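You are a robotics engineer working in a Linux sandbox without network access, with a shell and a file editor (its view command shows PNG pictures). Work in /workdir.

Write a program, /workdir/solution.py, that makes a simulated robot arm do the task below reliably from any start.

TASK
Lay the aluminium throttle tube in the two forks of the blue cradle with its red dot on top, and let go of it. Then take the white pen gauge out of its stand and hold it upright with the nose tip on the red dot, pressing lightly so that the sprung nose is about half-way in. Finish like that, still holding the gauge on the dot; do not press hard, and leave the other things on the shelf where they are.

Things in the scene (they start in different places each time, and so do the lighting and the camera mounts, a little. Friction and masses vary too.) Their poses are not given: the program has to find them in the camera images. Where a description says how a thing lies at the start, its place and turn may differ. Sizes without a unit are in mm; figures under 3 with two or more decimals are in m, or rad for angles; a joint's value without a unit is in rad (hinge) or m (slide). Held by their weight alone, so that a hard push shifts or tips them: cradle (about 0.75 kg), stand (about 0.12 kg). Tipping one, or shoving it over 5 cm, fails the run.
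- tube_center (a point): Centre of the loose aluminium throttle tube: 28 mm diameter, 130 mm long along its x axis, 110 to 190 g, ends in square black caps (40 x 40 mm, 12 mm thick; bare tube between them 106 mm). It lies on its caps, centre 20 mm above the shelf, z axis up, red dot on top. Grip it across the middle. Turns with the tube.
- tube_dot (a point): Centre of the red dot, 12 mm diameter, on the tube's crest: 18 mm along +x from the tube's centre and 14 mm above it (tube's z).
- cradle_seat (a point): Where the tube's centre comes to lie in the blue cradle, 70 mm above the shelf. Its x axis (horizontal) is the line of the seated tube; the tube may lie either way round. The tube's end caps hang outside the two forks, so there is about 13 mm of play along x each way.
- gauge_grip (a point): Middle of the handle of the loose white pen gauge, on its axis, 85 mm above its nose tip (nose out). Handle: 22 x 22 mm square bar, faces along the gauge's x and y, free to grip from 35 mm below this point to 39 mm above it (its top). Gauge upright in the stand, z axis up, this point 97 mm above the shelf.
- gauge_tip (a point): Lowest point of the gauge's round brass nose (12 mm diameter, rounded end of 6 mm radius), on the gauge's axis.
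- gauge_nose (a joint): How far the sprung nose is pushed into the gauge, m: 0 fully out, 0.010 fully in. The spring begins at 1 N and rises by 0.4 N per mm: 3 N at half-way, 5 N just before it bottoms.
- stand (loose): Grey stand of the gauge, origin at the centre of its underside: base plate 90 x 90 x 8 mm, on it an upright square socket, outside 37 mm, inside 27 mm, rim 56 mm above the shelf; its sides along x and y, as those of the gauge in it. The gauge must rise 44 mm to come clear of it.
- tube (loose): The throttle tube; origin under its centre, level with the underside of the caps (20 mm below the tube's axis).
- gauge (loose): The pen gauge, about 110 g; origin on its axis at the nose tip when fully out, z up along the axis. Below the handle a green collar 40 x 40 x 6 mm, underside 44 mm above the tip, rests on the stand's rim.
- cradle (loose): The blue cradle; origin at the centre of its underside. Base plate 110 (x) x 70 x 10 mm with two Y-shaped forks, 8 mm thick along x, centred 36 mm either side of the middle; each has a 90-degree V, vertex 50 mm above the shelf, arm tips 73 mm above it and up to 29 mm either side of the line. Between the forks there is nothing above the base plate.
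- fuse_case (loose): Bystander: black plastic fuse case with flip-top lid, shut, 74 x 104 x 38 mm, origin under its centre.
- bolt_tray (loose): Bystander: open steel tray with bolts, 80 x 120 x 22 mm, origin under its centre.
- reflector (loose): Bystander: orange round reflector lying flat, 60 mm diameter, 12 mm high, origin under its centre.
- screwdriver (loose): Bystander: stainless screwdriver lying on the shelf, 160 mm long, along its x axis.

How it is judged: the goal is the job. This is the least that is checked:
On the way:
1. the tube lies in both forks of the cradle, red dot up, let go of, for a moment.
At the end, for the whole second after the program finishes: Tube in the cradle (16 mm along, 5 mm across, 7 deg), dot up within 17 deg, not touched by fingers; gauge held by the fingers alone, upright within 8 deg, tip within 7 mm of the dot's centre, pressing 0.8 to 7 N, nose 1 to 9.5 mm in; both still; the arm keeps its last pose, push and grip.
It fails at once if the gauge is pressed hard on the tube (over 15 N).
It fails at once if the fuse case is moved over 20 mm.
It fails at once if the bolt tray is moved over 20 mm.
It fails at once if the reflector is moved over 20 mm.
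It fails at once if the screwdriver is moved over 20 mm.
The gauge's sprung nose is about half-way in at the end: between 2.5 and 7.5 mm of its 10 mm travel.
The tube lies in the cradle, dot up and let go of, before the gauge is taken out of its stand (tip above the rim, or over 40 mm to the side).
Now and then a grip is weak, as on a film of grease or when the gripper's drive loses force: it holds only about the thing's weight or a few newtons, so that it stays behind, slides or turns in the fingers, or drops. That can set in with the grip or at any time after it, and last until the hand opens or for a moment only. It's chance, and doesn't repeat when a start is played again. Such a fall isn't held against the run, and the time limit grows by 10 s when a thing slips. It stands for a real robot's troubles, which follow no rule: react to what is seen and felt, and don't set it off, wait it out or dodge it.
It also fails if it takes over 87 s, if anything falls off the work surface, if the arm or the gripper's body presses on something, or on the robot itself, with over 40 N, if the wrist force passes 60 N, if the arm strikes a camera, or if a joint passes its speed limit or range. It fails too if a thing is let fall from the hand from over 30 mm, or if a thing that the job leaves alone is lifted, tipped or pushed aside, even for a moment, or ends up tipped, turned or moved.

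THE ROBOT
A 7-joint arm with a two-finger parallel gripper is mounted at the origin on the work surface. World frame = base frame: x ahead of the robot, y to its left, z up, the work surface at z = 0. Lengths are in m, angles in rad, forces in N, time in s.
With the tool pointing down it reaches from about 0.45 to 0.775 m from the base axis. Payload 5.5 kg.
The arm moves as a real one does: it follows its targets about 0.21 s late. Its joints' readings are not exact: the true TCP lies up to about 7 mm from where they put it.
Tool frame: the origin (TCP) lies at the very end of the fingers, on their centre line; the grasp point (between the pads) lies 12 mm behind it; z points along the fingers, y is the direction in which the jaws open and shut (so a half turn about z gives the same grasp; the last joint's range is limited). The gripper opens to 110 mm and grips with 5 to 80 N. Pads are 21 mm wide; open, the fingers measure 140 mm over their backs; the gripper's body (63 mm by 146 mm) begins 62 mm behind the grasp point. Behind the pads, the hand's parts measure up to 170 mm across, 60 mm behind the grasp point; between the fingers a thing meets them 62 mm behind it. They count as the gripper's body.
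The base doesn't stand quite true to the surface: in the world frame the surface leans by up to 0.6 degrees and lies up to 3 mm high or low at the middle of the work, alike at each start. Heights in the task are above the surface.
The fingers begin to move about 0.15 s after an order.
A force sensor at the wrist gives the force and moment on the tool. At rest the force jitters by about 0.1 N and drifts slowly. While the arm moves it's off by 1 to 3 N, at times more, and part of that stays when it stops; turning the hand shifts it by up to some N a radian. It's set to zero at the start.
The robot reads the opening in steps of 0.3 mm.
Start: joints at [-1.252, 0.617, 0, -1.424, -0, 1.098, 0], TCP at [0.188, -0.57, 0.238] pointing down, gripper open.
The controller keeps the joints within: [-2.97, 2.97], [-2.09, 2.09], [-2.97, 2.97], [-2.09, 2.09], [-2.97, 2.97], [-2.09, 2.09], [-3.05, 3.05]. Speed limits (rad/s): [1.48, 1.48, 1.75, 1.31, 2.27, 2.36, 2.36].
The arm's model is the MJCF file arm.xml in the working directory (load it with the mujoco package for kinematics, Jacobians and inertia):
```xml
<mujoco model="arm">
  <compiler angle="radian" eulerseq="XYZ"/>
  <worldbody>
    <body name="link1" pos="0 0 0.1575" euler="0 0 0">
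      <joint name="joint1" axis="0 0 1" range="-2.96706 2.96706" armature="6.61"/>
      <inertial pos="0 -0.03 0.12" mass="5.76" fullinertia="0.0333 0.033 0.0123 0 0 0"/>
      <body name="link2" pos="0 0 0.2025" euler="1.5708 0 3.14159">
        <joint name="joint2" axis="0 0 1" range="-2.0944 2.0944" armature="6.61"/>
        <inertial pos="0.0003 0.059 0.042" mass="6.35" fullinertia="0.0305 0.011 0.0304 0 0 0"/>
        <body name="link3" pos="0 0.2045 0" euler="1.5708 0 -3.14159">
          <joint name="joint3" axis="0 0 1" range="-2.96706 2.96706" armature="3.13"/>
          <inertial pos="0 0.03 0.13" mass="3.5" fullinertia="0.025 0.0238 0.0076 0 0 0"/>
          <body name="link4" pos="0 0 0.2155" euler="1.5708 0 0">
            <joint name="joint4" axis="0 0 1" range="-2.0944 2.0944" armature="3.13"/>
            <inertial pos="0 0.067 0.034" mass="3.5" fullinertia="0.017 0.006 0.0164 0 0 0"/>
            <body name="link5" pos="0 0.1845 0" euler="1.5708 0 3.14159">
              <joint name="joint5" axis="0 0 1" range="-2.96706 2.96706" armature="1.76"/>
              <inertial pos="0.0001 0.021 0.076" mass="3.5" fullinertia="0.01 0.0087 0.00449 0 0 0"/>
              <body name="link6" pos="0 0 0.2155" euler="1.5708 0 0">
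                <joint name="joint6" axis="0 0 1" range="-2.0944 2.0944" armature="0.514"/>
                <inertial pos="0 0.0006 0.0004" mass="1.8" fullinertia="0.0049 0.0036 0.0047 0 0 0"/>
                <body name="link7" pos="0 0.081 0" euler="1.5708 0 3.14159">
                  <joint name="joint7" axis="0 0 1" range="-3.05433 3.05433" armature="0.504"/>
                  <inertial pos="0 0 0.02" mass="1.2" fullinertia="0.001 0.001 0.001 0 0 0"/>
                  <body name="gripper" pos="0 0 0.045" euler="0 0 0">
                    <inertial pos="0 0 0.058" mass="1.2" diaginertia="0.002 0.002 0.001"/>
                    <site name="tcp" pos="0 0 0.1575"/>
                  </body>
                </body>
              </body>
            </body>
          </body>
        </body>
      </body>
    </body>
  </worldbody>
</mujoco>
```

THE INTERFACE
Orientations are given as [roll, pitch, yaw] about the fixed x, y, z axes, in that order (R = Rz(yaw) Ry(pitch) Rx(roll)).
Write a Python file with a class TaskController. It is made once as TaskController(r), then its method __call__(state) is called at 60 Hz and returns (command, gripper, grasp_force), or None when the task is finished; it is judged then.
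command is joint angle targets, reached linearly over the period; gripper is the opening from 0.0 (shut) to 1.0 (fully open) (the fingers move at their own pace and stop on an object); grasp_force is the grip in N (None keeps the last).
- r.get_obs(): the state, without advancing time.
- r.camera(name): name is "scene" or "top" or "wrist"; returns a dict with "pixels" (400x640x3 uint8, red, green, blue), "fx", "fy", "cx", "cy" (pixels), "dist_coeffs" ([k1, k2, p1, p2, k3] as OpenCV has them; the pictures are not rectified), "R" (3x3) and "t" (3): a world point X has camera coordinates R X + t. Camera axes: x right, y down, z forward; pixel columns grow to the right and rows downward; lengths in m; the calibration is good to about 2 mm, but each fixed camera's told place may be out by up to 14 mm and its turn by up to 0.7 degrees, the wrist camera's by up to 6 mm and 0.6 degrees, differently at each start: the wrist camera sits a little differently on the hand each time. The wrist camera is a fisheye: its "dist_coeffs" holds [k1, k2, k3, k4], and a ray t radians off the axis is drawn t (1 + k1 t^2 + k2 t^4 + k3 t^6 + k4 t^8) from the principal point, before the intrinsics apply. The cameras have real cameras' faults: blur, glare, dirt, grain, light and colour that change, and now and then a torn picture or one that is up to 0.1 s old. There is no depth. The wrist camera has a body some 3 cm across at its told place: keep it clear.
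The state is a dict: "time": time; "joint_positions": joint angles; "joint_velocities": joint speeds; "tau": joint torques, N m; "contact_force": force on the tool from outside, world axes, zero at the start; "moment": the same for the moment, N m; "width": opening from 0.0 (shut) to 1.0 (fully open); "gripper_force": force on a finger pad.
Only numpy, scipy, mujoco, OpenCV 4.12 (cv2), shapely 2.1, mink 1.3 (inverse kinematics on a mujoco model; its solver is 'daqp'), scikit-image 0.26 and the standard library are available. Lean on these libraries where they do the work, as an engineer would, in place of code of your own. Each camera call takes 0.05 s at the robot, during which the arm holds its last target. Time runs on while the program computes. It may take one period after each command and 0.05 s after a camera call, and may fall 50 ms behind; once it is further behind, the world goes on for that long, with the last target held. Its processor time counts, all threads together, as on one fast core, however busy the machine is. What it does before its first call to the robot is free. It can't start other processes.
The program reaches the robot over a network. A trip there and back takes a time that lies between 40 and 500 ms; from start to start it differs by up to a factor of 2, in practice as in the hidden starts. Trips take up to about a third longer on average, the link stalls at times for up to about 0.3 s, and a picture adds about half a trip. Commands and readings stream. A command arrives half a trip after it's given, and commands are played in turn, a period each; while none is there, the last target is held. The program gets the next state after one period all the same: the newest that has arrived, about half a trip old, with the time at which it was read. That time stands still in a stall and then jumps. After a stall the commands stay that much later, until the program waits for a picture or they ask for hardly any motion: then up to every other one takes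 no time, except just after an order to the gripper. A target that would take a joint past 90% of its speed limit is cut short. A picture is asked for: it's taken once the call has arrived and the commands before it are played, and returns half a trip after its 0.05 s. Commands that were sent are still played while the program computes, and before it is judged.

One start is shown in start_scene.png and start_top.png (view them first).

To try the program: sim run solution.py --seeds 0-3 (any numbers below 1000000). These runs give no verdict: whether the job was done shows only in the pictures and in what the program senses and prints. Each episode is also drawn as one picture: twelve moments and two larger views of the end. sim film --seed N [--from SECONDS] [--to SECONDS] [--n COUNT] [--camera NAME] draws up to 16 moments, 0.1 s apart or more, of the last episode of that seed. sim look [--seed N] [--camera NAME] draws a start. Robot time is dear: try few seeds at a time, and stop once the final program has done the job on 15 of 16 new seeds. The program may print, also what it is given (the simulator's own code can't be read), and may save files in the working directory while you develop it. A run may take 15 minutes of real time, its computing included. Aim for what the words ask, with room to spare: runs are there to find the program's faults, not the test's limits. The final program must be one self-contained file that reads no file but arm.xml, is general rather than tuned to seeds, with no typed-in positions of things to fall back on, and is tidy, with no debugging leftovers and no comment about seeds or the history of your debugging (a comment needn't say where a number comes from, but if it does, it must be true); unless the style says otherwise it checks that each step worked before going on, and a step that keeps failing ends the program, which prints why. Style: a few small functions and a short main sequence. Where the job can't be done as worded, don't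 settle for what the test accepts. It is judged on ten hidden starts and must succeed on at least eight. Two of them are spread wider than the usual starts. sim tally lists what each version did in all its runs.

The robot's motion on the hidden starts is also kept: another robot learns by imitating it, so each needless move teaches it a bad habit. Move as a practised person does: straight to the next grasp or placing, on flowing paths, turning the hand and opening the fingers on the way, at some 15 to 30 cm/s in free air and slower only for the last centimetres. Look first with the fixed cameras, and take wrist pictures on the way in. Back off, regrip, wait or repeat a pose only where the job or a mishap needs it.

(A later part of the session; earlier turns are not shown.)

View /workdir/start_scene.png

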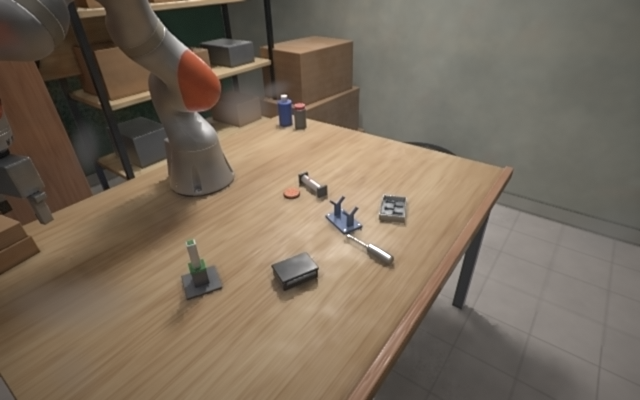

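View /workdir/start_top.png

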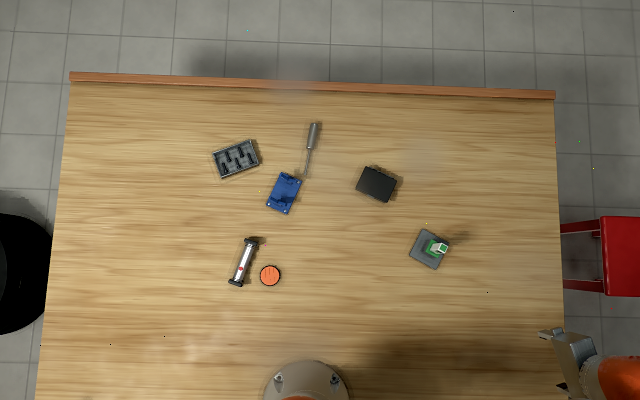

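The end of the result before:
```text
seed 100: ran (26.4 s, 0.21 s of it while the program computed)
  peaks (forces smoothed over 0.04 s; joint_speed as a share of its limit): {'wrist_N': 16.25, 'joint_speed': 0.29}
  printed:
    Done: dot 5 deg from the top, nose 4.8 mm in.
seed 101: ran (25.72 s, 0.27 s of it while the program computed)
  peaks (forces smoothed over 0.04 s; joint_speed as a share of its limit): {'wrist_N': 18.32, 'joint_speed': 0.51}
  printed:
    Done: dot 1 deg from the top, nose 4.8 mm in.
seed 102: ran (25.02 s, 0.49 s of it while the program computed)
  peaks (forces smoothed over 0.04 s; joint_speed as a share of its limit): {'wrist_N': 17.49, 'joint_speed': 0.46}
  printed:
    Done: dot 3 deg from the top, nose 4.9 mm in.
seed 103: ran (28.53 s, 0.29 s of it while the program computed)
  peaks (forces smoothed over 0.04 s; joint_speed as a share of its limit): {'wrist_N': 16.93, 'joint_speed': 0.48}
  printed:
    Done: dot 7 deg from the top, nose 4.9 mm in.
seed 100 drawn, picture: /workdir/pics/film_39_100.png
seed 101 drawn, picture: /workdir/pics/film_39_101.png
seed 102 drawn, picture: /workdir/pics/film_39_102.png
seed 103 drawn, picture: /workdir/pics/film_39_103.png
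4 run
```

```bash
cd /workdir && md5sum solution.py && wc -l solution.py && sim run solution.py --seeds 104-107
```

```text
27cfc85672ae42c27d51b94d4e3ef03b  solution.py
866 solution.py
seed 104: ran (26.47 s, 0.18 s of it while the program computed)
  peaks (forces smoothed over 0.04 s; joint_speed as a share of its limit): {'wrist_N': 19.33, 'joint_speed': 0.46}
  printed:
    Done: dot 3 deg from the top, nose 5.0 mm in.
seed 105: ran (24.39 s, 0.35 s of it while the program computed)
  peaks (forces smoothed over 0.04 s; joint_speed as a share of its limit): {'wrist_N': 19.11, 'joint_speed': 0.47}
  printed:
    Done: dot 3 deg from the top, nose 5.1 mm in.
seed 106: ran (32.38 s, 0.51 s of it while the program computed)
  peaks (forces smoothed over 0.04 s; joint_speed as a share of its limit): {'wrist_N': 20.62, 'joint_speed': 0.32}
  printed:
    Setback: the tube slipped out of the fingers.
    Done: dot 4 deg from the top, nose 5.2 mm in.
seed 107: ran (24.38 s, 0.21 s of it while the program computed)
  peaks (forces smoothed over 0.04 s; joint_speed as a share of its limit): {'wrist_N': 17.93, 'joint_speed': 0.33}
  printed:
    Done: dot 6 deg from the top, nose 4.8 mm in.
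seed 104 drawn, picture: /workdir/pics/film_43_104.png
seed 105 drawn, picture: /workdir/pics/film_43_105.png
seed 106 drawn, picture: /workdir/pics/film_43_106.png
seed 107 drawn, picture: /workdir/pics/film_43_107.png
4 run
```

View /workdir/pics/film_43_106.png

View /workdir/pics/film_43_104.png

```bash
cd /workdir && cat solution.py | sed -n 1,450p
```

```bash
cd /workdir && cat solution.py | sed -n 451,870p
```

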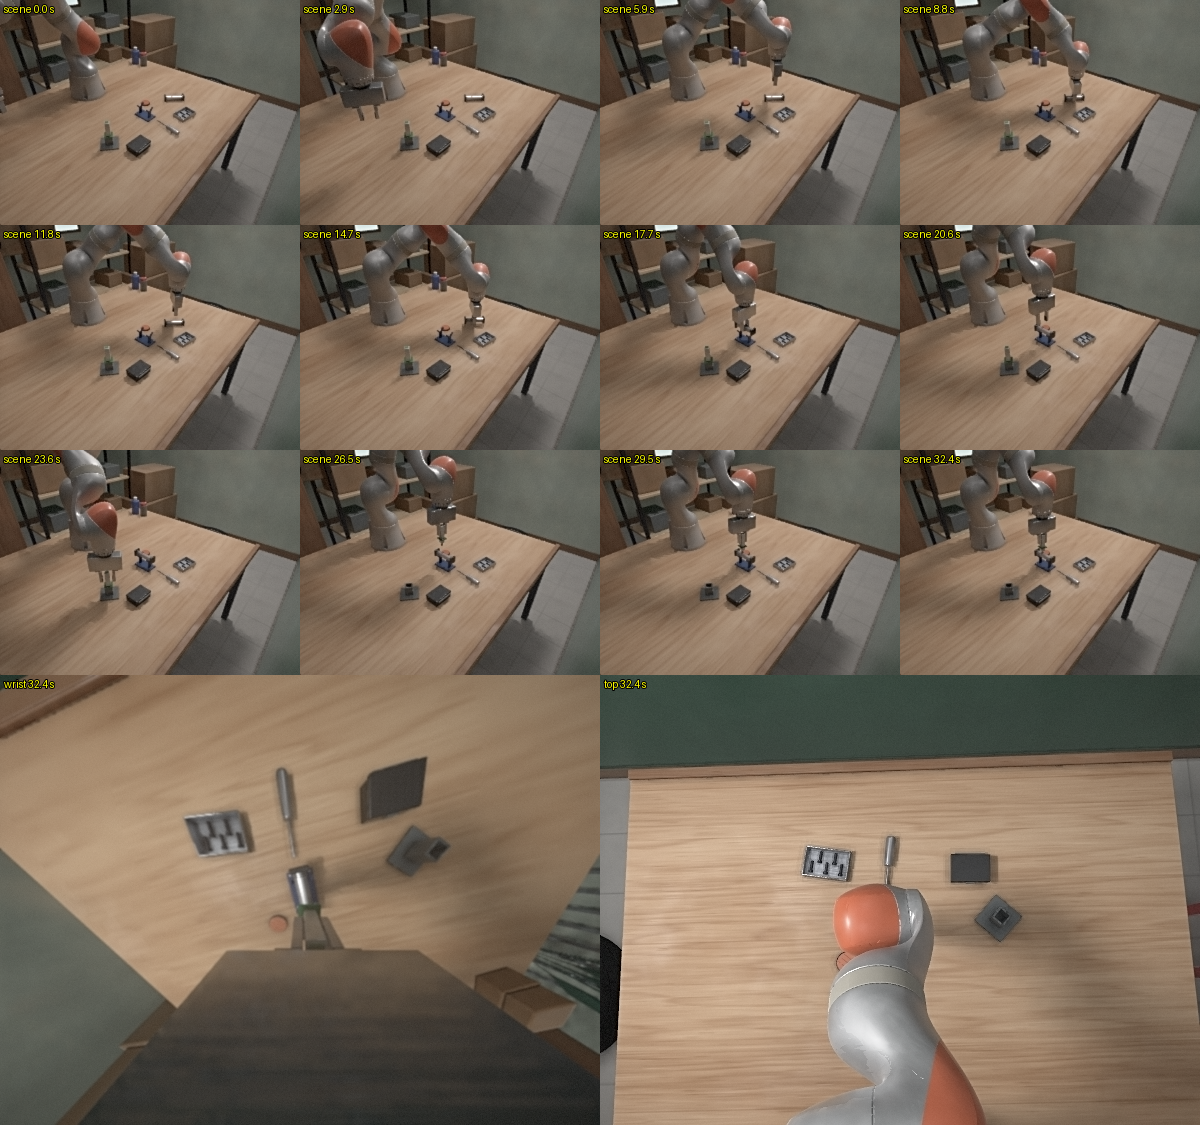

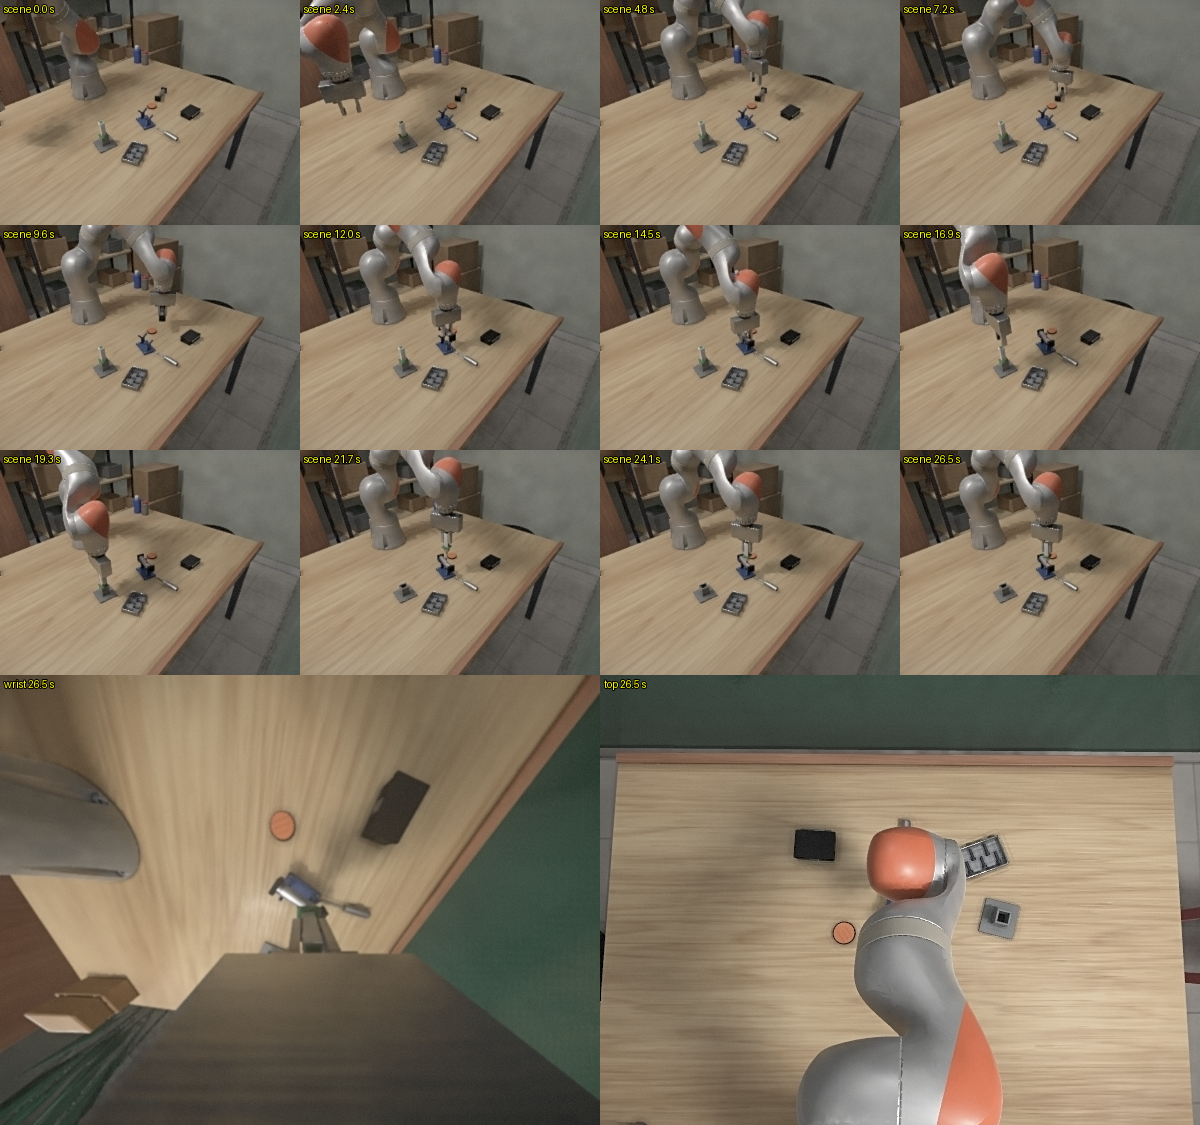

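```text
"""Lay the throttle tube in its cradle, red dot up, then hold the pen gauge lightly on the dot.

The top camera gives rough places. On each way in, one wrist picture gives the exact pose, by fitting
the edges of the known shapes. Heights of contact are felt. Poses are 4x4 matrices in the world frame;
the steps are generators that yield once per control period.
"""
import itertools
from collections import namedtuple

import cv2
import mink
import mujoco
import numpy as np
from numpy.linalg import inv, norm
from scipy.spatial.transform import Rotation
from shapely import LineString, Point

cv2.setNumThreads(1)

MM, DEG, DT = 1e-3, np.pi / 180, 1 / 60


class Failure(Exception):
    """The job cannot go on."""


class Setback(Exception):
    """A step went wrong for the named thing and can be tried again."""

    def __init__(self, name, why):
        super().__init__(f"the {name} {why}")
        self.name = name


# ---------------------------------------------------------------- poses

def pose(xyz=(0, 0, 0), rotvec=(0, 0, 0)):
    T = np.eye(4)
    T[:3, :3], T[:3, 3] = Rotation.from_rotvec(rotvec).as_matrix(), xyz
    return T


def turn(x=0, y=0, z=0):
    return pose(rotvec=(x, y, z))


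def raised(T, dz):
    return pose((0, 0, dz)) @ T


def upright(T, z=None):
    """T with its heading kept but no tilt, optionally put at height z."""
    return pose((*T[:2, 3], T[2, 3] if z is None else z), (0, 0, np.arctan2(T[1, 0], T[0, 0])))


def spun(T, ways):
    return [T @ turn(z=2 * np.pi * k / ways) for k in range(ways)]


def gap(A, B):
    """Distance and angle between two poses."""
    return norm((A - B)[:3, 3]), Rotation.from_matrix(A[:3, :3].T @ B[:3, :3]).magnitude()


def apply(T, points):
    return np.asarray(points) @ T[:3, :3].T + T[:3, 3]


def unit(v):
    return v / (norm(v, axis=-1, keepdims=True) + 1e-12)


# ---------------------------------------------------------------- shapes

WOOD, SHEEN, BLUE, GREEN, RED = (190, 155, 110), (115, 98, 75), (40, 75, 145), (55, 150, 70), (180, 50, 55)
WHITE, GREY, BLACK, ALU, STEEL = (175, 175, 170), (100, 105, 105), (40, 40, 40), (160, 160, 165), (90, 85, 80)

Part = namedtuple("Part", "pose half colour cylinder")


def box(centre, size, colour, roll=0, cylinder=False):
    """A box in mm, turned about x by roll degrees, or the cylinder along x that fills it."""
    return Part(pose(np.multiply(centre, MM), (roll * DEG, 0, 0)), np.multiply(size, MM / 2), colour, cylinder)


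def cap(side):
    """An end cap as it shows in pictures: its outer face mirrors the shelf."""
    return [box((side * 60.7, 0, 0), (11, 39, 39), BLACK), box((side * 66.2, 0, 0), (0.1, 38, 38), SHEEN)]


def fork(x):
    arms = [box((x, side * 11.5, 55.85), (7, 39.5, 7), BLUE, side * 45) for side in (-1, 1)]
    return [box((x, 0, 28), (7, 11, 36), BLUE), *arms]


def finger(side):
    return [box((0, side * 1.5, -13), (21, 3, 26), BLACK), box((0, side * 8.75, -45), (21, 11.5, 90), STEEL)]


# Sizes as they show in the pictures, a little off the nominal ones. The tube's origin is its centre.
SHAPES = {
    "tube": cap(-1) + cap(1) + [box((0, 0, 0), (111, 28, 28), ALU, cylinder=True)],
    "dot": [box((18, 0, 13.6), (10.5, 10.5, 1), RED)],
    "cradle": [box((0, 0, 5), (108.8, 68.8, 9), BLUE)] + fork(-36) + fork(36),
    "gauge": [box((0, 0, 87), (22, 22, 74), WHITE), box((0, 0, 124.5), (16, 16, 1), GREEN),
              box((0, 0, 47), (40, 40, 6), GREEN), box((0, 0, 32), (22, 22, 24), WHITE)],
    "stand": [box((0, 0, 4), (90, 90, 8), GREY), box((0, 0, 32), (37, 37, 48), GREY)],
    "palm": [box((0, 0, -113.1), (57, 132.5, 63.8), STEEL)],
    "body": [box((0, 0, -112), (63, 146, 80), STEEL)],  # the room that the gripper needs
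    "left": finger(1),
    "right": finger(-1),
}
BOX_EDGES = np.array([(a, b) for a, b in itertools.combinations(itertools.product((-1, 1), repeat=3), 2)
                      if np.sum(np.not_equal(a, b)) == 1])

TUBE_RADIUS, DOT = 14 * MM, (18 * MM, 0, 14 * MM)
WIDTH = {"tube": 28 * MM, "gauge": 22 * MM}
HOME = {"tube": ("cradle", pose((0, 0, 70 * MM))), "gauge": ("stand", pose((0, 0, 12 * MM)))}
LYING = {"tube": pose((0, 0, 20 * MM)),  # the gauge lies on its collar and its top end, nose towards +x
         "gauge": pose((62 * MM, 0, 25.5 * MM), (0, -96.7 * DEG, 0))}


def parts_of(poses):
    return [part._replace(pose=T @ part.pose) for name, T in poses.items() for part in SHAPES[name]]


def colours_of(parts):
    """The parts' colours, and last, for index -1, that of the shelf."""
    return np.array([part.colour for part in parts] + [WOOD], float)


def cast(parts, eye, points):
    """Index of the part first met on each ray from eye through a point (-1: none), and the distance to it."""
    rays, distances = unit(points - eye).T, []
    for part in parts:
        R, half = part.pose[:3, :3], part.half[:, None]
        start, way = ((eye - part.pose[:3, 3]) @ R)[:, None], R.T @ rays + 1e-12
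        middle, spread = -start / way, half / np.abs(way)
        if part.cylinder:
            flat = np.sum(way[1:] ** 2, axis=0)
            middle[1:] = -np.sum(start[1:] * way[1:], axis=0) / flat
            square = middle[1] ** 2 - (np.sum(start[1:] ** 2) - half[1] ** 2) / flat
            spread[1:] = np.sign(square) * np.sqrt(np.abs(square))
        enter, leave = np.max(middle - spread, axis=0), np.min(middle + spread, axis=0)
        distances.append(np.where((0 < enter) & (enter <= leave), enter, np.inf))
    nearest = np.min(distances, axis=0)
    return np.where(np.isfinite(nearest), np.argmin(distances, axis=0), -1), nearest


def in_sight(parts, eye, points):
    return cast(parts, eye, points)[1] > norm(points - eye, axis=1) - 0.5 * MM


def lines_of(part, eye):
    """End points of a box's edges, or of a cylinder's outline as seen from eye."""
    if not part.cylinder:
        return apply(part.pose, BOX_EDGES * part.half)
    _, y, z = apply(inv(part.pose), eye)
    angles = np.arctan2(z, y) + np.array([-1, 1]) * np.arccos(min(1, part.half[1] / np.hypot(y, z)))
    return apply(part.pose, np.array([[(x, np.cos(a), np.sin(a)) for x in (-1, 1)] for a in angles]) * part.half)


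def hand_shapes(hand, width, bulk="palm"):
    return {bulk: hand, "left": hand @ pose((0, width / 2, 0)), "right": hand @ pose((0, -width / 2, 0))}


def touches(poses, others):
    """Whether a corner of the one set of shapes lies in or next to a part of the other."""
    a, b = parts_of(poses), parts_of(others)
    return any((np.abs(apply(inv(p.pose) @ q.pose, BOX_EDGES * q.half)) < p.half + 3 * MM).all(axis=-1).any()
               for p, q in [*itertools.product(a, b), *itertools.product(b, a)])


# ---------------------------------------------------------------- vision

ENOUGH = 0.4  # share of a shape's outline that must be found


def features(rgb):
    """Brightness (weighed low, as shadows change it), blueness, greenness, and a hue that shading leaves alone."""
    r, g, b = rgb[..., 0], rgb[..., 1], rgb[..., 2]
    return np.stack([0.17 * (r + g + b), 0.87 * b - 0.5 * r, 0.82 * g - 0.5 * r - 0.29 * b,
                     250 * (b - r) / (b + r + 30)], axis=-1)


def colour_step(pairs):
    """The step in features between pairs of colours. Metal and white may show any brightness: go by hue there."""
    alu, white, black, green = ((pairs == colour).all(axis=2).any(axis=0) for colour in (ALU, WHITE, BLACK, GREEN))
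    by_hue = (alu | white) & ~(black | green)
    return np.subtract(*features(pairs)) * np.where(by_hue[:, None], (0, 0, 1, 1), (1, 1, 1, 0))


def sample(image, uv):
    return cv2.remap(image, uv.astype(np.float32), None, cv2.INTER_LINEAR, borderMode=cv2.BORDER_REPLICATE)


def extrinsics(shot):
    return np.vstack([np.c_[shot["R"], shot["t"]], (0, 0, 0, 1)])


class View:
    """A picture, balanced to the shelf's colour. T takes world points to the camera; hand holds the hand's poses."""

    def __init__(self, shot, T, hand):
        self.shot, self.T, self.hand, self.eye = shot, T, hand, inv(T)[:3, 3]
        self.pixels = cv2.GaussianBlur(shot["pixels"], (0, 0), 0.7)
        middle = self.pixels[60:260:4, 200:440:4].reshape(-1, 3).astype(float)
        warmth = middle[:, 0] - middle[:, 2]
        wood = np.median(middle[warmth >= np.percentile(warmth, 30)], axis=0)
        self.features = features(self.pixels * np.float32(WOOD / (wood + 1)))
        smooth = cv2.GaussianBlur(self.features, (0, 0), 0.8)
        self.slopes = [cv2.Sobel(smooth, -1, *axis, ksize=1, scale=0.5) for axis in ((1, 0), (0, 1))]

    def project(self, points):
        p, shot, k = apply(self.T, points), self.shot, self.shot["dist_coeffs"]
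        r = np.hypot(p[..., 0], p[..., 1]) + 1e-12
        t, k = (np.arctan2(r, p[..., 2]), k) if len(k) == 4 else (r / p[..., 2], (k[0], k[1], k[4]))
        scale = t * np.polyval([*k[::-1], 1], t * t) / r
        return p[..., :2] * scale[..., None] * (shot["fx"], shot["fy"]) + (shot["cx"], shot["cy"])


def outline(view, poses, others, frame, spacing):
    """The visible colour edges of the poses: pixels, normals, colour steps, and their motion with frame's six axes."""
    own = parts_of(poses)
    parts = own + parts_of({**view.hand, **others})
    a, b = np.concatenate([lines_of(part, view.eye) for part in own]).transpose(1, 0, 2)
    count = np.rint(norm(np.cross(b - a, unit(a - view.eye)), axis=1) / spacing).astype(int)
    line = np.repeat(np.arange(len(a)), count)
    share = (np.arange(len(line)) - (np.cumsum(count) - count)[line] + 0.5) / count[line]
    points, along = a[line] + share[:, None] * (b - a)[line], unit(b - a)[line]
    across = unit(np.cross(along, points - view.eye))
    sides = cast(parts, view.eye, np.r_[points + 0.3 * MM * across, points - 0.3 * MM * across])[0].reshape(2, -1)
    step = colour_step(colours_of(parts)[sides])
    ours = ((0 <= sides) & (sides < len(own))).any(axis=0)
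    keep = ours & in_sight(parts, view.eye, points) & (norm(step, axis=1) > 27)
    points, axes = points[keep], frame[:3, :3].T[:, None]
    motions = np.concatenate([[along[keep], across[keep]], axes + 0 * points, np.cross(axes, points - frame[:3, 3])])
    uv = view.project(points)
    flow = (view.project(points + 1e-5 * motions) - uv) / 1e-5
    normal = unit(flow[0])[:, ::-1] * (1, -1)
    return uv, normal * np.sign(np.sum(normal * flow[1], axis=1))[:, None], unit(step[keep]), flow[2:]


def moved(poses, frame, delta):
    """The poses after a shift delta[:3] and a turn delta[3:] in the given frame."""
    T = frame @ pose(delta[:3], delta[3:]) @ inv(frame)
    return {name: T @ P for name, P in poses.items()}


def search(view, poses, others, frame, grid):
    """The poses that best match the picture's edges, among the shifts and turns in grid (six lists)."""
    shifts, best = np.array(list(itertools.product(*grid[:3]))), (-np.inf, poses)
    for turns in itertools.product(*grid[3:]):
        turned = moved(poses, frame, np.r_[0, 0, 0, turns])
        uv, normal, step, flow = outline(view, turned, others, frame, 5 * MM)
        if len(uv) < 8:
            continue
        at = uv + np.tensordot(shifts, flow[:3], 1)
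        response = sum(np.einsum("mnc,nc->mn", sample(slope, at), np.float32(n[:, None] * step))
                       for slope, n in zip(view.slopes, normal.T))
        score = np.tanh(response / 8).sum(axis=1) / np.sqrt(len(uv))
        if score.max() > best[0]:
            best = score.max(), moved(turned, frame, np.r_[shifts[score.argmax()], 0, 0, 0])
    return best[1]


def refine(view, poses, others, frame, sigma):
    """Robust least squares onto the nearest edges. Gives the poses and the share of their outline that was found."""
    offsets, delta = np.arange(-5, 5.1, 0.25), np.zeros(6)
    for reach in (3, 3, 2, 1.5, 1.5):
        uv, normal, step, flow = outline(view, moved(poses, frame, delta), others, frame, 2.5 * MM)
        if len(uv) < 16:
            return poses, 0
        profile = np.einsum("nsc,nc->ns", sample(view.features, uv[:, None] + offsets[:, None] * normal[:, None]), step)
        slope, mid = profile[:, 4:] - profile[:, :-4], offsets[2:-2]
        peak = np.argmax(slope * np.exp(-0.5 * (mid / reach) ** 2), axis=1)
        strength = slope[np.arange(len(uv)), peak]
        hill = np.maximum(slope - 0.5 * strength[:, None], 0) * (np.abs(mid - mid[peak, None]) <= 1.5)
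        error = hill @ mid / (hill.sum(axis=1) + 1e-6)
        trust = 0.3 * np.clip(strength / max(np.percentile(strength, 70), 3), 0, 1) ** 2
        A, change = np.einsum("knc,nc->nk", flow, normal), np.zeros(6)
        for _ in range(6):
            weighed = A.T * trust / (1 + ((error - A @ change) / (0.4 * reach)) ** 2) ** 2
            change = np.linalg.solve(weighed @ A + np.diag(sigma ** -2), weighed @ error - delta / sigma ** 2)
        delta += change
    return moved(poses, frame, delta), np.mean((np.abs(error - A @ change) < 1) & (strength > 2.5))


def fit(view, poses, others, frame, doubt):
    """Fit the poses, as one body, to the picture. Doubt: how far off they may be in frame, in mm and degrees."""
    units, steps = np.repeat([MM, DEG], 3), (2, 2, 2, 6, 6, 5)
    grid = [np.arange(-(d // s), d // s + 1) * s * u if d >= 5 else [0] for d, s, u in zip(doubt, steps, units)]
    return refine(view, search(view, poses, others, frame, grid), others, frame, np.minimum(doubt, 5) * units)


def contrast(colours, ground):
    """How colours differ from the ground's: in brightness, in blue and in green."""
    r, g, b = np.moveaxis(np.log((colours + np.float32(20)) / (ground + np.float32(20))), -1, 0)
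    return np.dstack([0.2 * (r + g + b), b - r, 2 * (2 * g - r - b)]).astype(np.float32)


def detect(view, poses, others, area, period):
    """Find shapes that rest anywhere in an area (x0, x1, y0, y1) of the shelf and look alike every period of turn."""
    cell, half, parts = 4 * MM, 21, parts_of(poses)
    ground = np.moveaxis(np.mgrid[area[0]:area[1]:cell, area[2]:area[3]:cell, 0.025:0.026], 0, -1)[:, :, 0]
    plan = sample(view.pixels, view.project(ground))
    plan = contrast(plan, cv2.medianBlur(plan, 55))
    if view.hand or others:
        free = in_sight(parts_of({**view.hand, **others}), view.eye, ground.reshape(-1, 3) * (1, 1, 0.2))
        plan[~free.reshape(plan.shape[:2])] = 0
    cells = np.mgrid[-half:half + 1, -half:half + 1, 0:1].reshape(3, -1).T * cell
    top = colours_of(parts)[cast(parts, np.array([0, 0, 3]), cells)[0]]
    top = contrast(top.reshape(2 * half + 1, -1, 3), np.array(WOOD))
    yaws, scores, power = np.arange(0, period - 1e-6, 15 * DEG), [], np.sum(plan ** 2, axis=2)
    for yaw in yaws:
        turned = cv2.warpAffine(top, cv2.getRotationMatrix2D((half, half), yaw / DEG, 1), top.shape[:2])
        near = cv2.dilate(turned.any(axis=2).astype(np.float32), np.ones((7, 7)))
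        turned = near[..., None] * (turned - turned[near > 0].mean(axis=0))
        energy = (cv2.filter2D(power, -1, near) + 0.02 * near.sum()) * np.sum(turned ** 2)
        scores.append(sum(cv2.filter2D(plan[..., c], -1, turned[..., c]) for c in range(3)) / np.sqrt(energy))
    k, i, j = np.unravel_index(np.argmax(scores), np.shape(scores))
    T = pose((*ground[i, j, :2], 0), (0, 0, yaws[k]))
    return fit(view, {name: T @ P for name, P in poses.items()}, others, T, (20, 20, 1, 0.3, 0.3, 15))


def with_dot(view, tube, others):
    """The tube's pose set to agree with its red dot, or None if that is not seen."""
    x, angle = np.mgrid[-32 * MM:32.5 * MM:MM, -np.pi:np.pi:4 * DEG]
    eye = apply(inv(tube), view.eye)
    facing = np.arctan2(-eye[1], eye[2])
    skin = apply(tube, np.dstack([x, -TUBE_RADIUS * np.sin(angle + facing), TUBE_RADIUS * np.cos(angle + facing)]))
    seen = in_sight(parts_of({**view.hand, **others}), view.eye, skin.reshape(-1, 3)).reshape(x.shape)
    colour = sample(view.features, view.project(skin))
    red = -colour[..., 2] / (colour[..., 0] + 20)
    red = (red - max(0, np.median(red))) * seen * (np.abs(angle) < 75 * DEG)
    blurred = cv2.blur(red, (5, 5))
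    peak = np.unravel_index(blurred.argmax(), red.shape)
    if blurred[peak] < 0.08:
        return None
    blob = (red > blurred[peak] / 2) & (np.hypot(x - x[peak], TUBE_RADIUS * (angle - angle[peak])) < 12 * MM)
    along, roll = x[blob].mean(), angle[blob].mean() + facing
    if abs(roll - facing) > 40 * DEG:  # partly hidden, so go by the square caps
        roll = np.round(roll / (np.pi / 2)) * np.pi / 2
    return tube @ pose((along - np.sign(along) * DOT[0], 0, 0), (roll, 0, 0)) @ turn(z=np.pi * (along < 0))


# ---------------------------------------------------------------- the arm

JOINT_STEP = 0.7 * DT * np.array([1.48, 1.48, 1.75, 1.31, 2.27, 2.36, 2.36])
FREE, APPROACH, NEAR, CREEP, TURN_RATE = 0.25, 0.15, 0.05, 0.008, 1.1  # m/s, and rad/s
FULL_OPENING, OPENING, NARROW = 110 * MM, 44 * MM, 36 * MM
FIRM, LIGHT = 40, 9  # N; in a light grip the tube slides before it can press hard on the forks
DOWN = turn(y=np.pi)


def to_polar(T):
    """A hand pose as radius, bearing, height, twist, pitch and roll, in which paths sweep round the base."""
    bearing = np.arctan2(T[1, 3], T[0, 3])
    turns = Rotation.from_matrix((turn(z=-bearing) @ T @ DOWN)[:3, :3]).as_euler("ZYX")
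    return np.r_[norm(T[:2, 3]), bearing, T[2, 3], turns]


def from_polar(c):
    return turn(z=c[1]) @ pose((c[0], 0, c[2]), Rotation.from_euler("ZYX", c[3:]).as_rotvec()) @ DOWN


def within_reach(T):
    """T, drawn along its bearing into the ring that the downward hand can reach."""
    c = to_polar(T)
    return from_polar(np.r_[np.clip(c[0], 0.43, 0.78), c[1:]])


def trajectory(start, legs, blend):
    """Polar poses, one per period, along legs of (pose, speed), with corners and speeds blended over some seconds."""
    corners, times = [to_polar(start)], [0]
    for T, speed in legs:
        corners.append(to_polar(T))
        step = corners[-1] - corners[-2]
        length = norm(step[:3] * (1, (corners[-1][0] + corners[-2][0]) / 2, 1))
        times.append(times[-1] + max(length / speed, norm(step[3:]) / TURN_RATE, DT))
    window, t = np.hanning(blend // DT), np.arange(-blend, times[-1] + blend, DT)
    window /= window.sum()
    return np.transpose([np.convolve(np.interp(t, times, c), window, "valid") for c in np.transpose(corners)])


def tcp(configuration):
    return configuration.get_transform_frame_to_world("tcp", "site").as_matrix()


class Robot:
    """Arm, gripper and wrist camera. hand is the sensed pose of the tool, target the commanded one."""

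    def __init__(self, r):
        model = mujoco.MjModel.from_xml_path("arm.xml")
        self.camera = r.camera
        self.sensed, self.command, self.trial = (mink.Configuration(model) for _ in range(3))
        self.reach = mink.FrameTask("tcp", "site", 1.0, 0.5)
        self.elbow = mink.PostureTask(model, cost=[0, 0, 0.02, 0, 0, 0, 0])
        self.elbow.set_target(np.zeros(7))
        self.limits = [mink.ConfigurationLimit(model, min_distance_from_limits=0.02)]
        self.opening, self.grip = FULL_OPENING, FIRM
        self.holding, self.held = None, None  # the name of the thing in the hand, and its pose in the tool frame
        self.felt = []  # height of the hand and upward force on it, per period

    def sense(self, state):
        if not self.felt:
            self.command.update(state["joint_positions"])
        self.sensed.update(state["joint_positions"])
        self.hand, self.width, self.squeeze = tcp(self.sensed), state["width"] * FULL_OPENING, state["gripper_force"]
        self.felt.append((self.hand[2, 3], state["contact_force"][2]))

    @property
    def target(self):
        return tcp(self.command)

    def push(self, periods=3):
        return np.mean(self.felt[-periods:], axis=0)[1]

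    def load_from_now(self):
        """A function giving the upward force gained since now; the arm lags, so it is still at rest for the zero."""
        start = len(self.felt) - 1
        return lambda: self.push() - np.mean(self.felt[start:start + 12], axis=0)[1]

    def solve(self, configuration, T):
        self.reach.set_target(mink.SE3.from_matrix(T))
        for _ in range(2):
            step = mink.solve_ik(configuration, [self.reach, self.elbow], 1, "daqp", 1e-5, limits=self.limits)
            configuration.integrate_inplace(step, 1)

    def can_reach(self, T):
        self.trial.update(self.command.q)
        for c in np.linspace(to_polar(self.target), to_polar(T), 10):
            self.solve(self.trial, from_polar(c))
        self.solve(self.trial, T)
        return max(gap(tcp(self.trial), T)) < 2e-3 and abs(self.trial.q[6]) < 2.9

    def choose(self, options):
        """Of some hand poses, the reachable one that takes the least turning."""
        now = to_polar(self.target)
        for T in sorted(options, key=lambda T: norm((to_polar(T) - now)[3:])):
            if self.can_reach(T):
                return T
        raise Failure("the hand cannot get to where it is needed")

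    def tick(self):
        yield
        if self.holding and self.width < WIDTH[self.holding] - 6 * MM:
            name, self.holding = self.holding, None
            raise Setback(name, "slipped out of the fingers")
```

```text
    def move(self, legs, blend=0.45, until=lambda: False):
        """Follow the legs, slowing where a joint would get too fast, to their end or until() holds."""
        path, at, rate = trajectory(self.target, legs, blend), 0, 1
        while at < len(path) - 1 and not until():
            at, before = min(at + rate, len(path) - 1), self.command.q
            i = min(int(at), len(path) - 2)
            self.solve(self.command, from_polar(path[i] + (at - i) * (path[i + 1] - path[i])))
            rate = min(1, rate / (np.max(np.abs(self.command.q - before) / JOINT_STEP) + 1e-9))
            yield from self.tick()

    def travel(self, goal, clear):
        """Go to goal in one arc, at the height clear or above. An open hand first backs out along its fingers."""
        start = self.target
        far = norm((goal - start)[:2, 3]) > 40 * MM
        vias = [start @ pose((0, 0, -30 * MM))] if not self.holding and start[2, 3] < goal[2, 3] - 30 * MM else []
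        vias += [raised(T, clear - T[2, 3]) for T in ([start, *vias][-1], goal) if far and T[2, 3] < clear]
        yield from self.move([(T, FREE) for T in (*vias, goal)], blend=0.8 if far else 0.5)

    def wait(self, seconds, until=lambda: False):
        for _ in range(round(seconds / DT)):
            if until():
                return True
            yield from self.tick()
        return False

    def settle(self, within):
        yield from self.wait(2, lambda: gap(self.hand, self.target)[0] < within)

    def grasp(self, name, thing, hand):
        """Come in along the fingers to hand and close on the thing. A grip felt to be weak is made anew."""
        back = min(50 * MM, 0.7 * gap(self.target, hand)[0])
        yield from self.move([(hand @ pose((0, 0, -d)), APPROACH) for d in (back, back / 5)] + [(hand, NEAR)])
        yield from self.settle(4 * MM)
        for _ in range(3):
            self.opening, self.grip = 0, FIRM
            firm = yield from self.wait(1.2, lambda: self.squeeze > 0.7 * FIRM and self.width < WIDTH[name] + 2 * MM)
            if abs(self.width - WIDTH[name]) > 3 * MM:
                break
            if firm:
                self.holding, self.held = name, inv(hand) @ thing
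                return
            yield from self.release()
        raise Setback(name, "was not gripped")

    def set_down(self, goal):
        """Lower the held thing from rest to about goal until its weight is taken, let go, and give its pose."""
        load, self.grip = self.load_from_now(), LIGHT
        height = min(35 * MM if self.holding == "tube" else 55 * MM, (self.target - goal)[2, 3])
        legs = [(raised(goal, height), APPROACH), (raised(goal, 7 * MM), 1.2 * NEAR), (raised(goal, -8 * MM), CREEP)]
        yield from self.move(legs, until=lambda: load() > (2.3 if (self.hand - goal)[2, 3] < 6 * MM else 5))
        thing = self.hand @ self.held
        yield from self.release()
        return thing

    def release(self):
        self.holding, self.opening = None, OPENING
        if not (yield from self.wait(2, lambda: self.width > OPENING - 3 * MM)):
            raise Failure("the fingers do not open")

    def calibrate(self):
        """Find how the wrist camera really sits on the hand, from the hand's outline in its picture."""
        for _ in range(3):
            shot = self.camera("wrist")
            self.told_mount = extrinsics(shot) @ self.hand
            view = View(shot, self.told_mount, {})
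            seen, found = fit(view, hand_shapes(np.eye(4), self.width), {}, pose(view.eye), (8, 8, 8, 0.4, 0.4, 0.4))
            if found > ENOUGH:
                self.mount = self.told_mount @ seen["palm"]
                return
        raise Failure("the wrist camera does not show the hand")

    def look(self):
        yield from self.settle(2.5 * MM)
        shot = self.camera("wrist")
        hand = inv(extrinsics(shot)) @ self.told_mount
        return View(shot, self.mount @ inv(hand), hand_shapes(hand, self.width))


# ---------------------------------------------------------------- looking for things

WORK_AREA = (0.2, 0.88, -0.6, 0.6)
GRIP_DOUBTS = {  # held as gripped, slid, slid and turned
    "tube": [(1.5, 0.3, 2, 3, 0.7, 0.3), (8, 0.3, 14, 3, 0.7, 0.3), (8, 0.3, 14, 3, 30, 0.3)],
    "gauge": [(1.5, 0.3, 2, 0.3, 0.7, 0.3), (1.5, 0.3, 44, 0.3, 0.7, 0.3), (1.5, 0.3, 44, 0.3, 30, 0.3)]}


def home(world, name):
    holder, offset = HOME[name]
    return world[holder] @ offset


def at_home(world, name):
    """Whether the tube lies in both forks, or the gauge stands in its stand."""
    T, axis = inv(home(world, name)) @ world[name], 0 if name == "tube" else 2
    return (np.abs(T[:3, 3]) < (14 * MM, 6 * MM, 9 * MM)).all() and abs(T[axis, axis]) > np.cos(6 * DEG)


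def dot_roll(tube):
    """The turn about the tube's axis that takes the dot from the top to where it is."""
    return np.arctan2(tube[2, 1], tube[2, 2])


def survey(robot):
    """Rough poses of the cradle, the stand with the gauge, and the tube, from the top camera."""
    wanted = [({"cradle": np.eye(4)}, np.pi), ({"stand": np.eye(4), "gauge": HOME["gauge"][1]}, np.pi / 2),
              ({"tube": LYING["tube"]}, np.pi)]
    for _ in range(3):
        shot, world = robot.camera("top"), {}
        view = View(shot, extrinsics(shot), {})
        for poses, period in wanted:
            seen, found = detect(view, poses, world, WORK_AREA, period)
            if found < ENOUGH:
                break
            world.update(seen)
        else:
            return world
    raise Failure(f"the top camera does not show the {next(iter(poses))}")


def in_hand(robot, view):
    """Poses of the held thing, if any. robot.held is corrected if the thing has slid or turned in the fingers."""
    if not robot.holding:
        return {}
    hand, name = view.hand["palm"], robot.holding
    poses = {n: hand @ robot.held for n in (("tube", "dot") if name == "tube" else (name,))}
    pads = hand @ pose((0, 0, -12 * MM), (0, np.arctan2(-hand[2, 0], -hand[2, 2]), 0))  # its z points down
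    best, best_found = poses, 0
    for doubt in GRIP_DOUBTS[name]:
        seen, found = fit(view, poses, {}, pads, doubt)
        if found > max(ENOUGH, best_found + 0.12):
            best, best_found = seen, found
    robot.held = inv(hand) @ best[name]
    return best


def sight(robot, world, names, doubt, others=()):
    """Update the named things from a wrist picture, taking another if they do not show well. Gives the view."""
    for _ in range(3):
        view = yield from robot.look()
        hiding = {**{name: world[name] for name in others}, **in_hand(robot, view)}
        seen, found = fit(view, {name: world[name] for name in names}, hiding, world[names[0]], doubt)
        if found > ENOUGH and "tube" in seen:
            seen["tube"] = dotted(view, seen["tube"], hiding)
        if found > ENOUGH and seen[names[0]] is not None:
            world.update(seen)
            return view
    if names == ["cradle"]:
        raise Failure("the wrist camera does not show the cradle")
    raise Setback(names[-1], "is not seen where it should be")


def dotted(view, tube, others):
    """The tube's pose made exact by its dot; as it is if the dot is out of sight; None if the dot is missing."""
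    marked = with_dot(view, tube, others)
    if marked is None:
        rim = apply(tube, DOT + 6 * MM * np.array([(1, 0, 0), (-1, 0, 0), (0, 1, 0), (0, -1, 0)]))
        return None if in_sight(parts_of({**view.hand, **others, "tube": tube}), view.eye, rim).all() else tube
    tube = fit(view, {"tube": marked, "dot": marked}, others, marked, (2, 1, 0.7, 4, 0.3, 1))[0]["tube"]
    exact = with_dot(view, tube, others)
    return marked if exact is None else exact


def find_again(robot, world, name, place):
    """Look from above, then from the other side, for a thing that got away: in its holder or lying near place."""
    holder, robot.opening = HOME[name][0], OPENING
    options = spun(within_reach(pose((*place, 0.15 if name == "tube" else 0.19)) @ DOWN), 24)
    for _ in range(2):
        above = robot.choose(options)
        options = [T for T in options if gap(T, above)[1] > 140 * DEG]
        yield from robot.travel(above, 0.17)
        view = yield from robot.look()
        seen, found = fit(view, {holder: world[holder]}, {}, world[holder], (12, 12, 2, 0.3, 0.3, 5))
        world.update(seen if found > 0.7 else {})
        others = {k: T for k, T in world.items() if k != name}
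        doubt = (14, 3, 2, 45, 1, 2) if name == "tube" else (2, 2, 1, 1, 1, 3)
        area = np.repeat(place, 2) + (-0.22, 0.22, -0.22, 0.22)
        seen, found = max(fit(view, {name: home(world, name)}, others, home(world, name), doubt),
                          detect(view, {name: LYING[name]}, others, area, 2 * np.pi), key=lambda result: result[1])
        if found > ENOUGH:
            marked = with_dot(view, seen[name], others) if name == "tube" else seen[name]
            world[name] = seen[name] @ turn(x=np.pi) if marked is None else marked
            return
    raise Failure(f"the {name} is lost")


# ---------------------------------------------------------------- the steps

PRELOAD, SPRING, HALF_IN = 1, 400, 5 * MM  # the gauge's nose: N, N/m, m


def tube_grips(tube):
    """The two hand poses that grip the tube across its middle from above."""
    return spun(raised(upright(tube), -9.5 * MM) @ DOWN, 2)


def pick_tube(robot, world, first):
    robot.opening, rough = OPENING, world["tube"]
    yield from robot.travel(robot.choose([within_reach(raised(T, 80 * MM)) for T in tube_grips(rough)]), 0.16)
    yield from sight(robot, world, ["tube"], (34, 34, 3, 0.5, 0.5, 5) if first else (12, 12, 4, 18, 18, 5), ["cradle"])
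    if first:  # the top camera's error is much the same for all things
        shift = pose((world["tube"] - rough)[:3, 3] * (1, 1, 0.5))
        world.update({name: shift @ world[name] for name in ("cradle", "stand", "gauge")})
    yield from robot.grasp("tube", world["tube"], robot.choose(tube_grips(world["tube"])))


def seat_tube(robot, world, seat):
    """Set the tube down in the forks and see how it lies."""
    tube = yield from robot.set_down(seat)
    world["tube"] = upright(tube, (tube[2, 3] + home(world, "tube")[2, 3]) / 2) @ turn(x=dot_roll(tube))
    yield from sight(robot, world, ["tube"], (3, 2, 1, 18, 0.7, 1.5), ["cradle"])
    if not at_home(world, "tube"):
        raise Setback("tube", "is not in the forks")


def lay_tube(robot, world):
    """Carry the tube to the cradle, which is sighted from beside it, as the tube would hide it from above."""
    above = robot.choose(spun(within_reach(upright(world["cradle"], 0.105) @ DOWN), 2))
    side = apply(inv(above), robot.hand[:3, 3])[1]
    beside = within_reach(above @ pose((0, 100 * MM if side > 0 else -75 * MM, 0)))  # the camera sits off-centre
    past_gauge = LineString([robot.hand[:2, 3], beside[:2, 3]]).distance(Point(world["gauge"][:2, 3])) < 0.13
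    yield from robot.travel(beside, 0.17 if past_gauge else 0.105)
    yield from sight(robot, world, ["cradle"], (28, 28, 3, 0.5, 0.5, 5))
    axis = robot.held[:3, 0] * np.sign(robot.held[0, 0])
    level = pose(robot.held[:3, 3] * (1, 0, 1), (0, -np.arcsin(axis[2]), 0))
    seat = robot.choose([T @ inv(level) for T in spun(upright(home(world, "tube")) @ DOWN, 2)])
    yield from seat_tube(robot, world, seat)


def turn_dot_up(robot, world):
    """Until the dot is up, grip the tube with the hand leaning to the dot's side and lean it over to the other."""
    for tries in itertools.count():
        tube, level = world["tube"], upright(world["tube"])
        if abs(dot_roll(tube)) < 11 * DEG:
            return
        if tries == 4:
            raise Failure("the dot will not come to the top")
        lean = np.clip(dot_roll(tube) / 2, -45 * DEG, 45 * DEG)
        start = robot.choose([level @ turn(x=lean) @ inv(level) @ T for T in tube_grips(tube)])
        end = level @ turn(x=-2 * lean) @ inv(level) @ start
        yield from robot.grasp("tube", tube, start)
        yield from robot.move([(raised(start, 12 * MM), NEAR), (raised(end, 14 * MM), NEAR)])
        yield from robot.settle(2 * MM)
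        yield from seat_tube(robot, world, end)


def pick_standing_gauge(robot, world):
    handle = pose((0, 0, 73 * MM))  # where the fingertips go, for the pads to meet the handle's middle
    rough = spun(upright(world["gauge"] @ handle) @ DOWN, 4)
    yield from robot.travel(robot.choose([within_reach(raised(T, 80 * MM)) for T in rough]), 0.155)
    view = yield from sight(robot, world, ["stand", "gauge"], (28, 28, 2, 0.5, 0.5, 5))
    play = (1.5, 1.5, 0.2, 0.3, 0.3, 2)
    seen, _ = fit(view, {"gauge": world["gauge"]}, {"stand": world["stand"]}, world["gauge"], play)
    grip = upright(seen["gauge"] @ handle)
    yield from robot.grasp("gauge", grip @ inv(handle), robot.choose(spun(grip @ DOWN, 4)))


def lying_grip(robot, world, gauge, leaning):
    """A free and reachable grip of a lying gauge, leaning over its top end or else from above; None if none is."""
    others = {name: T for name, T in world.items() if name != "gauge"}
    heading = turn(z=np.arctan2(gauge[1, 2], gauge[0, 2]))
    if leaning:
        options = [(82, turn(y=lean * DEG) @ turn(x=np.pi)) for lean in (38, 30, 22)]
    else:
        options = [(along, turn(x=roll * DEG) @ T)
                   for roll in (0, 12, -12, 20, -20) for along in (66, 78) for T in spun(DOWN, 2)]
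    for along, attitude in options:
        T = pose(apply(gauge, (0, 0, along * MM))) @ heading @ attitude
        if not touches(hand_shapes(T, NARROW, "body"), others) and all(map(robot.can_reach, (T, raised(T, 0.1)))):
            return T
    return None


def grip_lying_gauge(robot, world, leaning):
    def grip():
        T = lying_grip(robot, world, world["gauge"], leaning)
        if T is None:
            raise Failure("the fallen gauge lies where the hand cannot get at it")
        return T

    yield from robot.travel(raised(grip() @ pose((0, 0, -60 * MM)), 35 * MM), 0.16)
    robot.opening = NARROW
    yield from sight(robot, world, ["gauge"], (10, 10, 10, 3, 3, 3), ["cradle", "stand", "tube"])
    yield from robot.grasp("gauge", world["gauge"], grip())


def pick_lying_gauge(robot, world, free_place):
    """Only a leaning grip lets the gauge be held upright. If there is no room for that, move it to free_place first."""
    if lying_grip(robot, world, world["gauge"], True) is None:
        yield from grip_lying_gauge(robot, world, False)
        goals = [T @ LYING["gauge"] for T in spun(upright(free_place, world["stand"][2, 3]), 8)]
        goal = robot.choose([T @ inv(robot.held) for T in goals if lying_grip(robot, world, T, True) is not None])
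        yield from robot.travel(raised(goal, 40 * MM), 0.13)
        yield from robot.settle(2 * MM)
        world["gauge"] = yield from robot.set_down(goal)
    yield from grip_lying_gauge(robot, world, True)


def nose_contact(felt, zero):
    """Fit the spring's law to felt heights and forces: the hand's height at first touch, and a better force zero."""
    z, force = np.transpose(felt)
    heights = np.arange(z.min() - MM, z.max() + 8 * MM, 0.1 * MM)[:, None]
    zeros = np.c_[force - np.where(z < heights, PRELOAD + SPRING * (heights - z), 0), np.full((len(heights), 8), zero)]
    best = zeros.var(axis=1).argmin()
    return heights[best, 0], zeros[best].mean()


def press(robot, touch):
    """Lower the gauge until the nose is half-way in; touch is the hand's pose at which the tip should meet the dot."""
    load, start = robot.load_from_now(), len(robot.felt)

    def contact():
        slow = [felt for felt in robot.felt[start:] if felt[0] < touch[2, 3] + 7 * MM]
        return nose_contact(slow, robot.push() - load()) if len(slow) > 10 else (-np.inf, robot.push() - load())

    def deep_enough():
        return load() > 4.5 or (load() > PRELOAD and robot.target[2, 3] < contact()[0] - HALF_IN)

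    legs = [(raised(touch, min(20 * MM, (robot.target - touch)[2, 3])), APPROACH), (raised(touch, 6 * MM), 0.7 * NEAR),
            (raised(touch, -14 * MM), CREEP)]
    yield from robot.move(legs, until=deep_enough)
    yield from robot.settle(0.3 * MM)
    height, zero = contact()
    for _ in range(3):
        yield from robot.wait(0.25)
        by_force, by_height = (robot.push(15) - zero - PRELOAD) / SPRING, height - robot.hand[2, 3]
        depth = (by_force + by_height) / 2 if abs(by_force - by_height) < 2 * MM else by_force
        if abs(depth - HALF_IN) < 1.2 * MM:
            return depth
        yield from robot.move([(raised(robot.target, np.clip(depth - HALF_IN, -3 * MM, 5 * MM)), CREEP)], blend=0.2)
        yield from robot.settle(0.3 * MM)
    raise Setback("gauge", "does not press as it should")


def over(robot, point, ways=24):
    """The hand pose that holds the gauge upright with its tip at the given pose."""
    return robot.choose([T @ inv(robot.held) for T in spun(point, ways)])


def hold_on_dot(robot, world):
    """Carry the gauge over the dot, sight both, press, and check that the gauge has stayed put in the fingers."""
    roll = dot_roll(world["tube"])
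    above = over(robot, pose(apply(world["tube"], DOT) + (0, 0, 50 * MM)))
    yield from robot.travel(above, above[2, 3] + 4 * MM)
    yield from sight(robot, world, ["tube"], (6, 6, 1.5, 3, 0.5, 1.5), ["cradle"])
    if not at_home(world, "tube") or abs(dot_roll(world["tube"])) > 28 * DEG:  # this far view shows roll only roughly
        raise Setback("tube", "no longer lies as it should")
    if apply(inv(robot.held), (0, 0, -12 * MM))[2] > 122 * MM:
        raise Setback("gauge", "has slid to the end of its handle")
    gauge = upright(robot.target @ robot.held)
    gauge[:3, 3] = apply(world["tube"], DOT)
    depth = yield from press(robot, gauge @ inv(robot.held))
    held, force = robot.held, robot.push(15)
    in_hand(robot, (yield from robot.look()))
    yield from robot.wait(0.15)
    if gap(held, robot.held)[1] > 5 * DEG or robot.push(8) < force - 0.5:
        raise Setback("gauge", "has come loose in the fingers")
    print(f"Done: dot {abs(roll) / DEG:.0f} deg from the top, nose {depth / MM:.1f} mm in.")


def put_gauge_back(robot, world):
    """Stand the gauge in its stand again, to be gripped anew."""
    world["gauge"] = upright(home(world, "gauge"))
    above = over(robot, raised(world["gauge"], 0.11), 4)
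    yield from robot.travel(above, above[2, 3])
    in_hand(robot, (yield from robot.look()))
    yield from robot.set_down(over(robot, world["gauge"], 4))


def recover(robot, world, name, place):
    """Empty the hand and learn where the thing is that the setback was about."""
    had_gauge = robot.holding == "gauge"
    if had_gauge:
        yield from put_gauge_back(robot, world)
    if name == "tube" or not had_gauge:
        yield from find_again(robot, world, name, place)


def job(robot):
    world, trouble = survey(robot), None
    free_place = world["tube"]
    robot.calibrate()
    for _ in range(6):
        try:
            if trouble:
                yield from recover(robot, world, *trouble)
            if not at_home(world, "tube"):
                yield from pick_tube(robot, world, first=not trouble)
                yield from lay_tube(robot, world)
            yield from turn_dot_up(robot, world)
            if at_home(world, "gauge"):
                yield from pick_standing_gauge(robot, world)
            else:
                yield from pick_lying_gauge(robot, world, free_place)
            yield from hold_on_dot(robot, world)
            return
        except Setback as setback:
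            print(f"Setback: {setback}.")
            trouble = setback.name, robot.hand[:2, 3]
    raise Failure("too many setbacks")


class TaskController:
    def __init__(self, r):
        self.robot = Robot(r)
        self.steps = job(self.robot)

    def __call__(self, state):
        self.robot.sense(state)
        try:
            next(self.steps)
        except StopIteration:
            return None
        except Failure as error:
            print(f"Giving up: {error}.")
            return None
        return self.robot.command.q, self.robot.opening / FULL_OPENING, self.robot.grip
```

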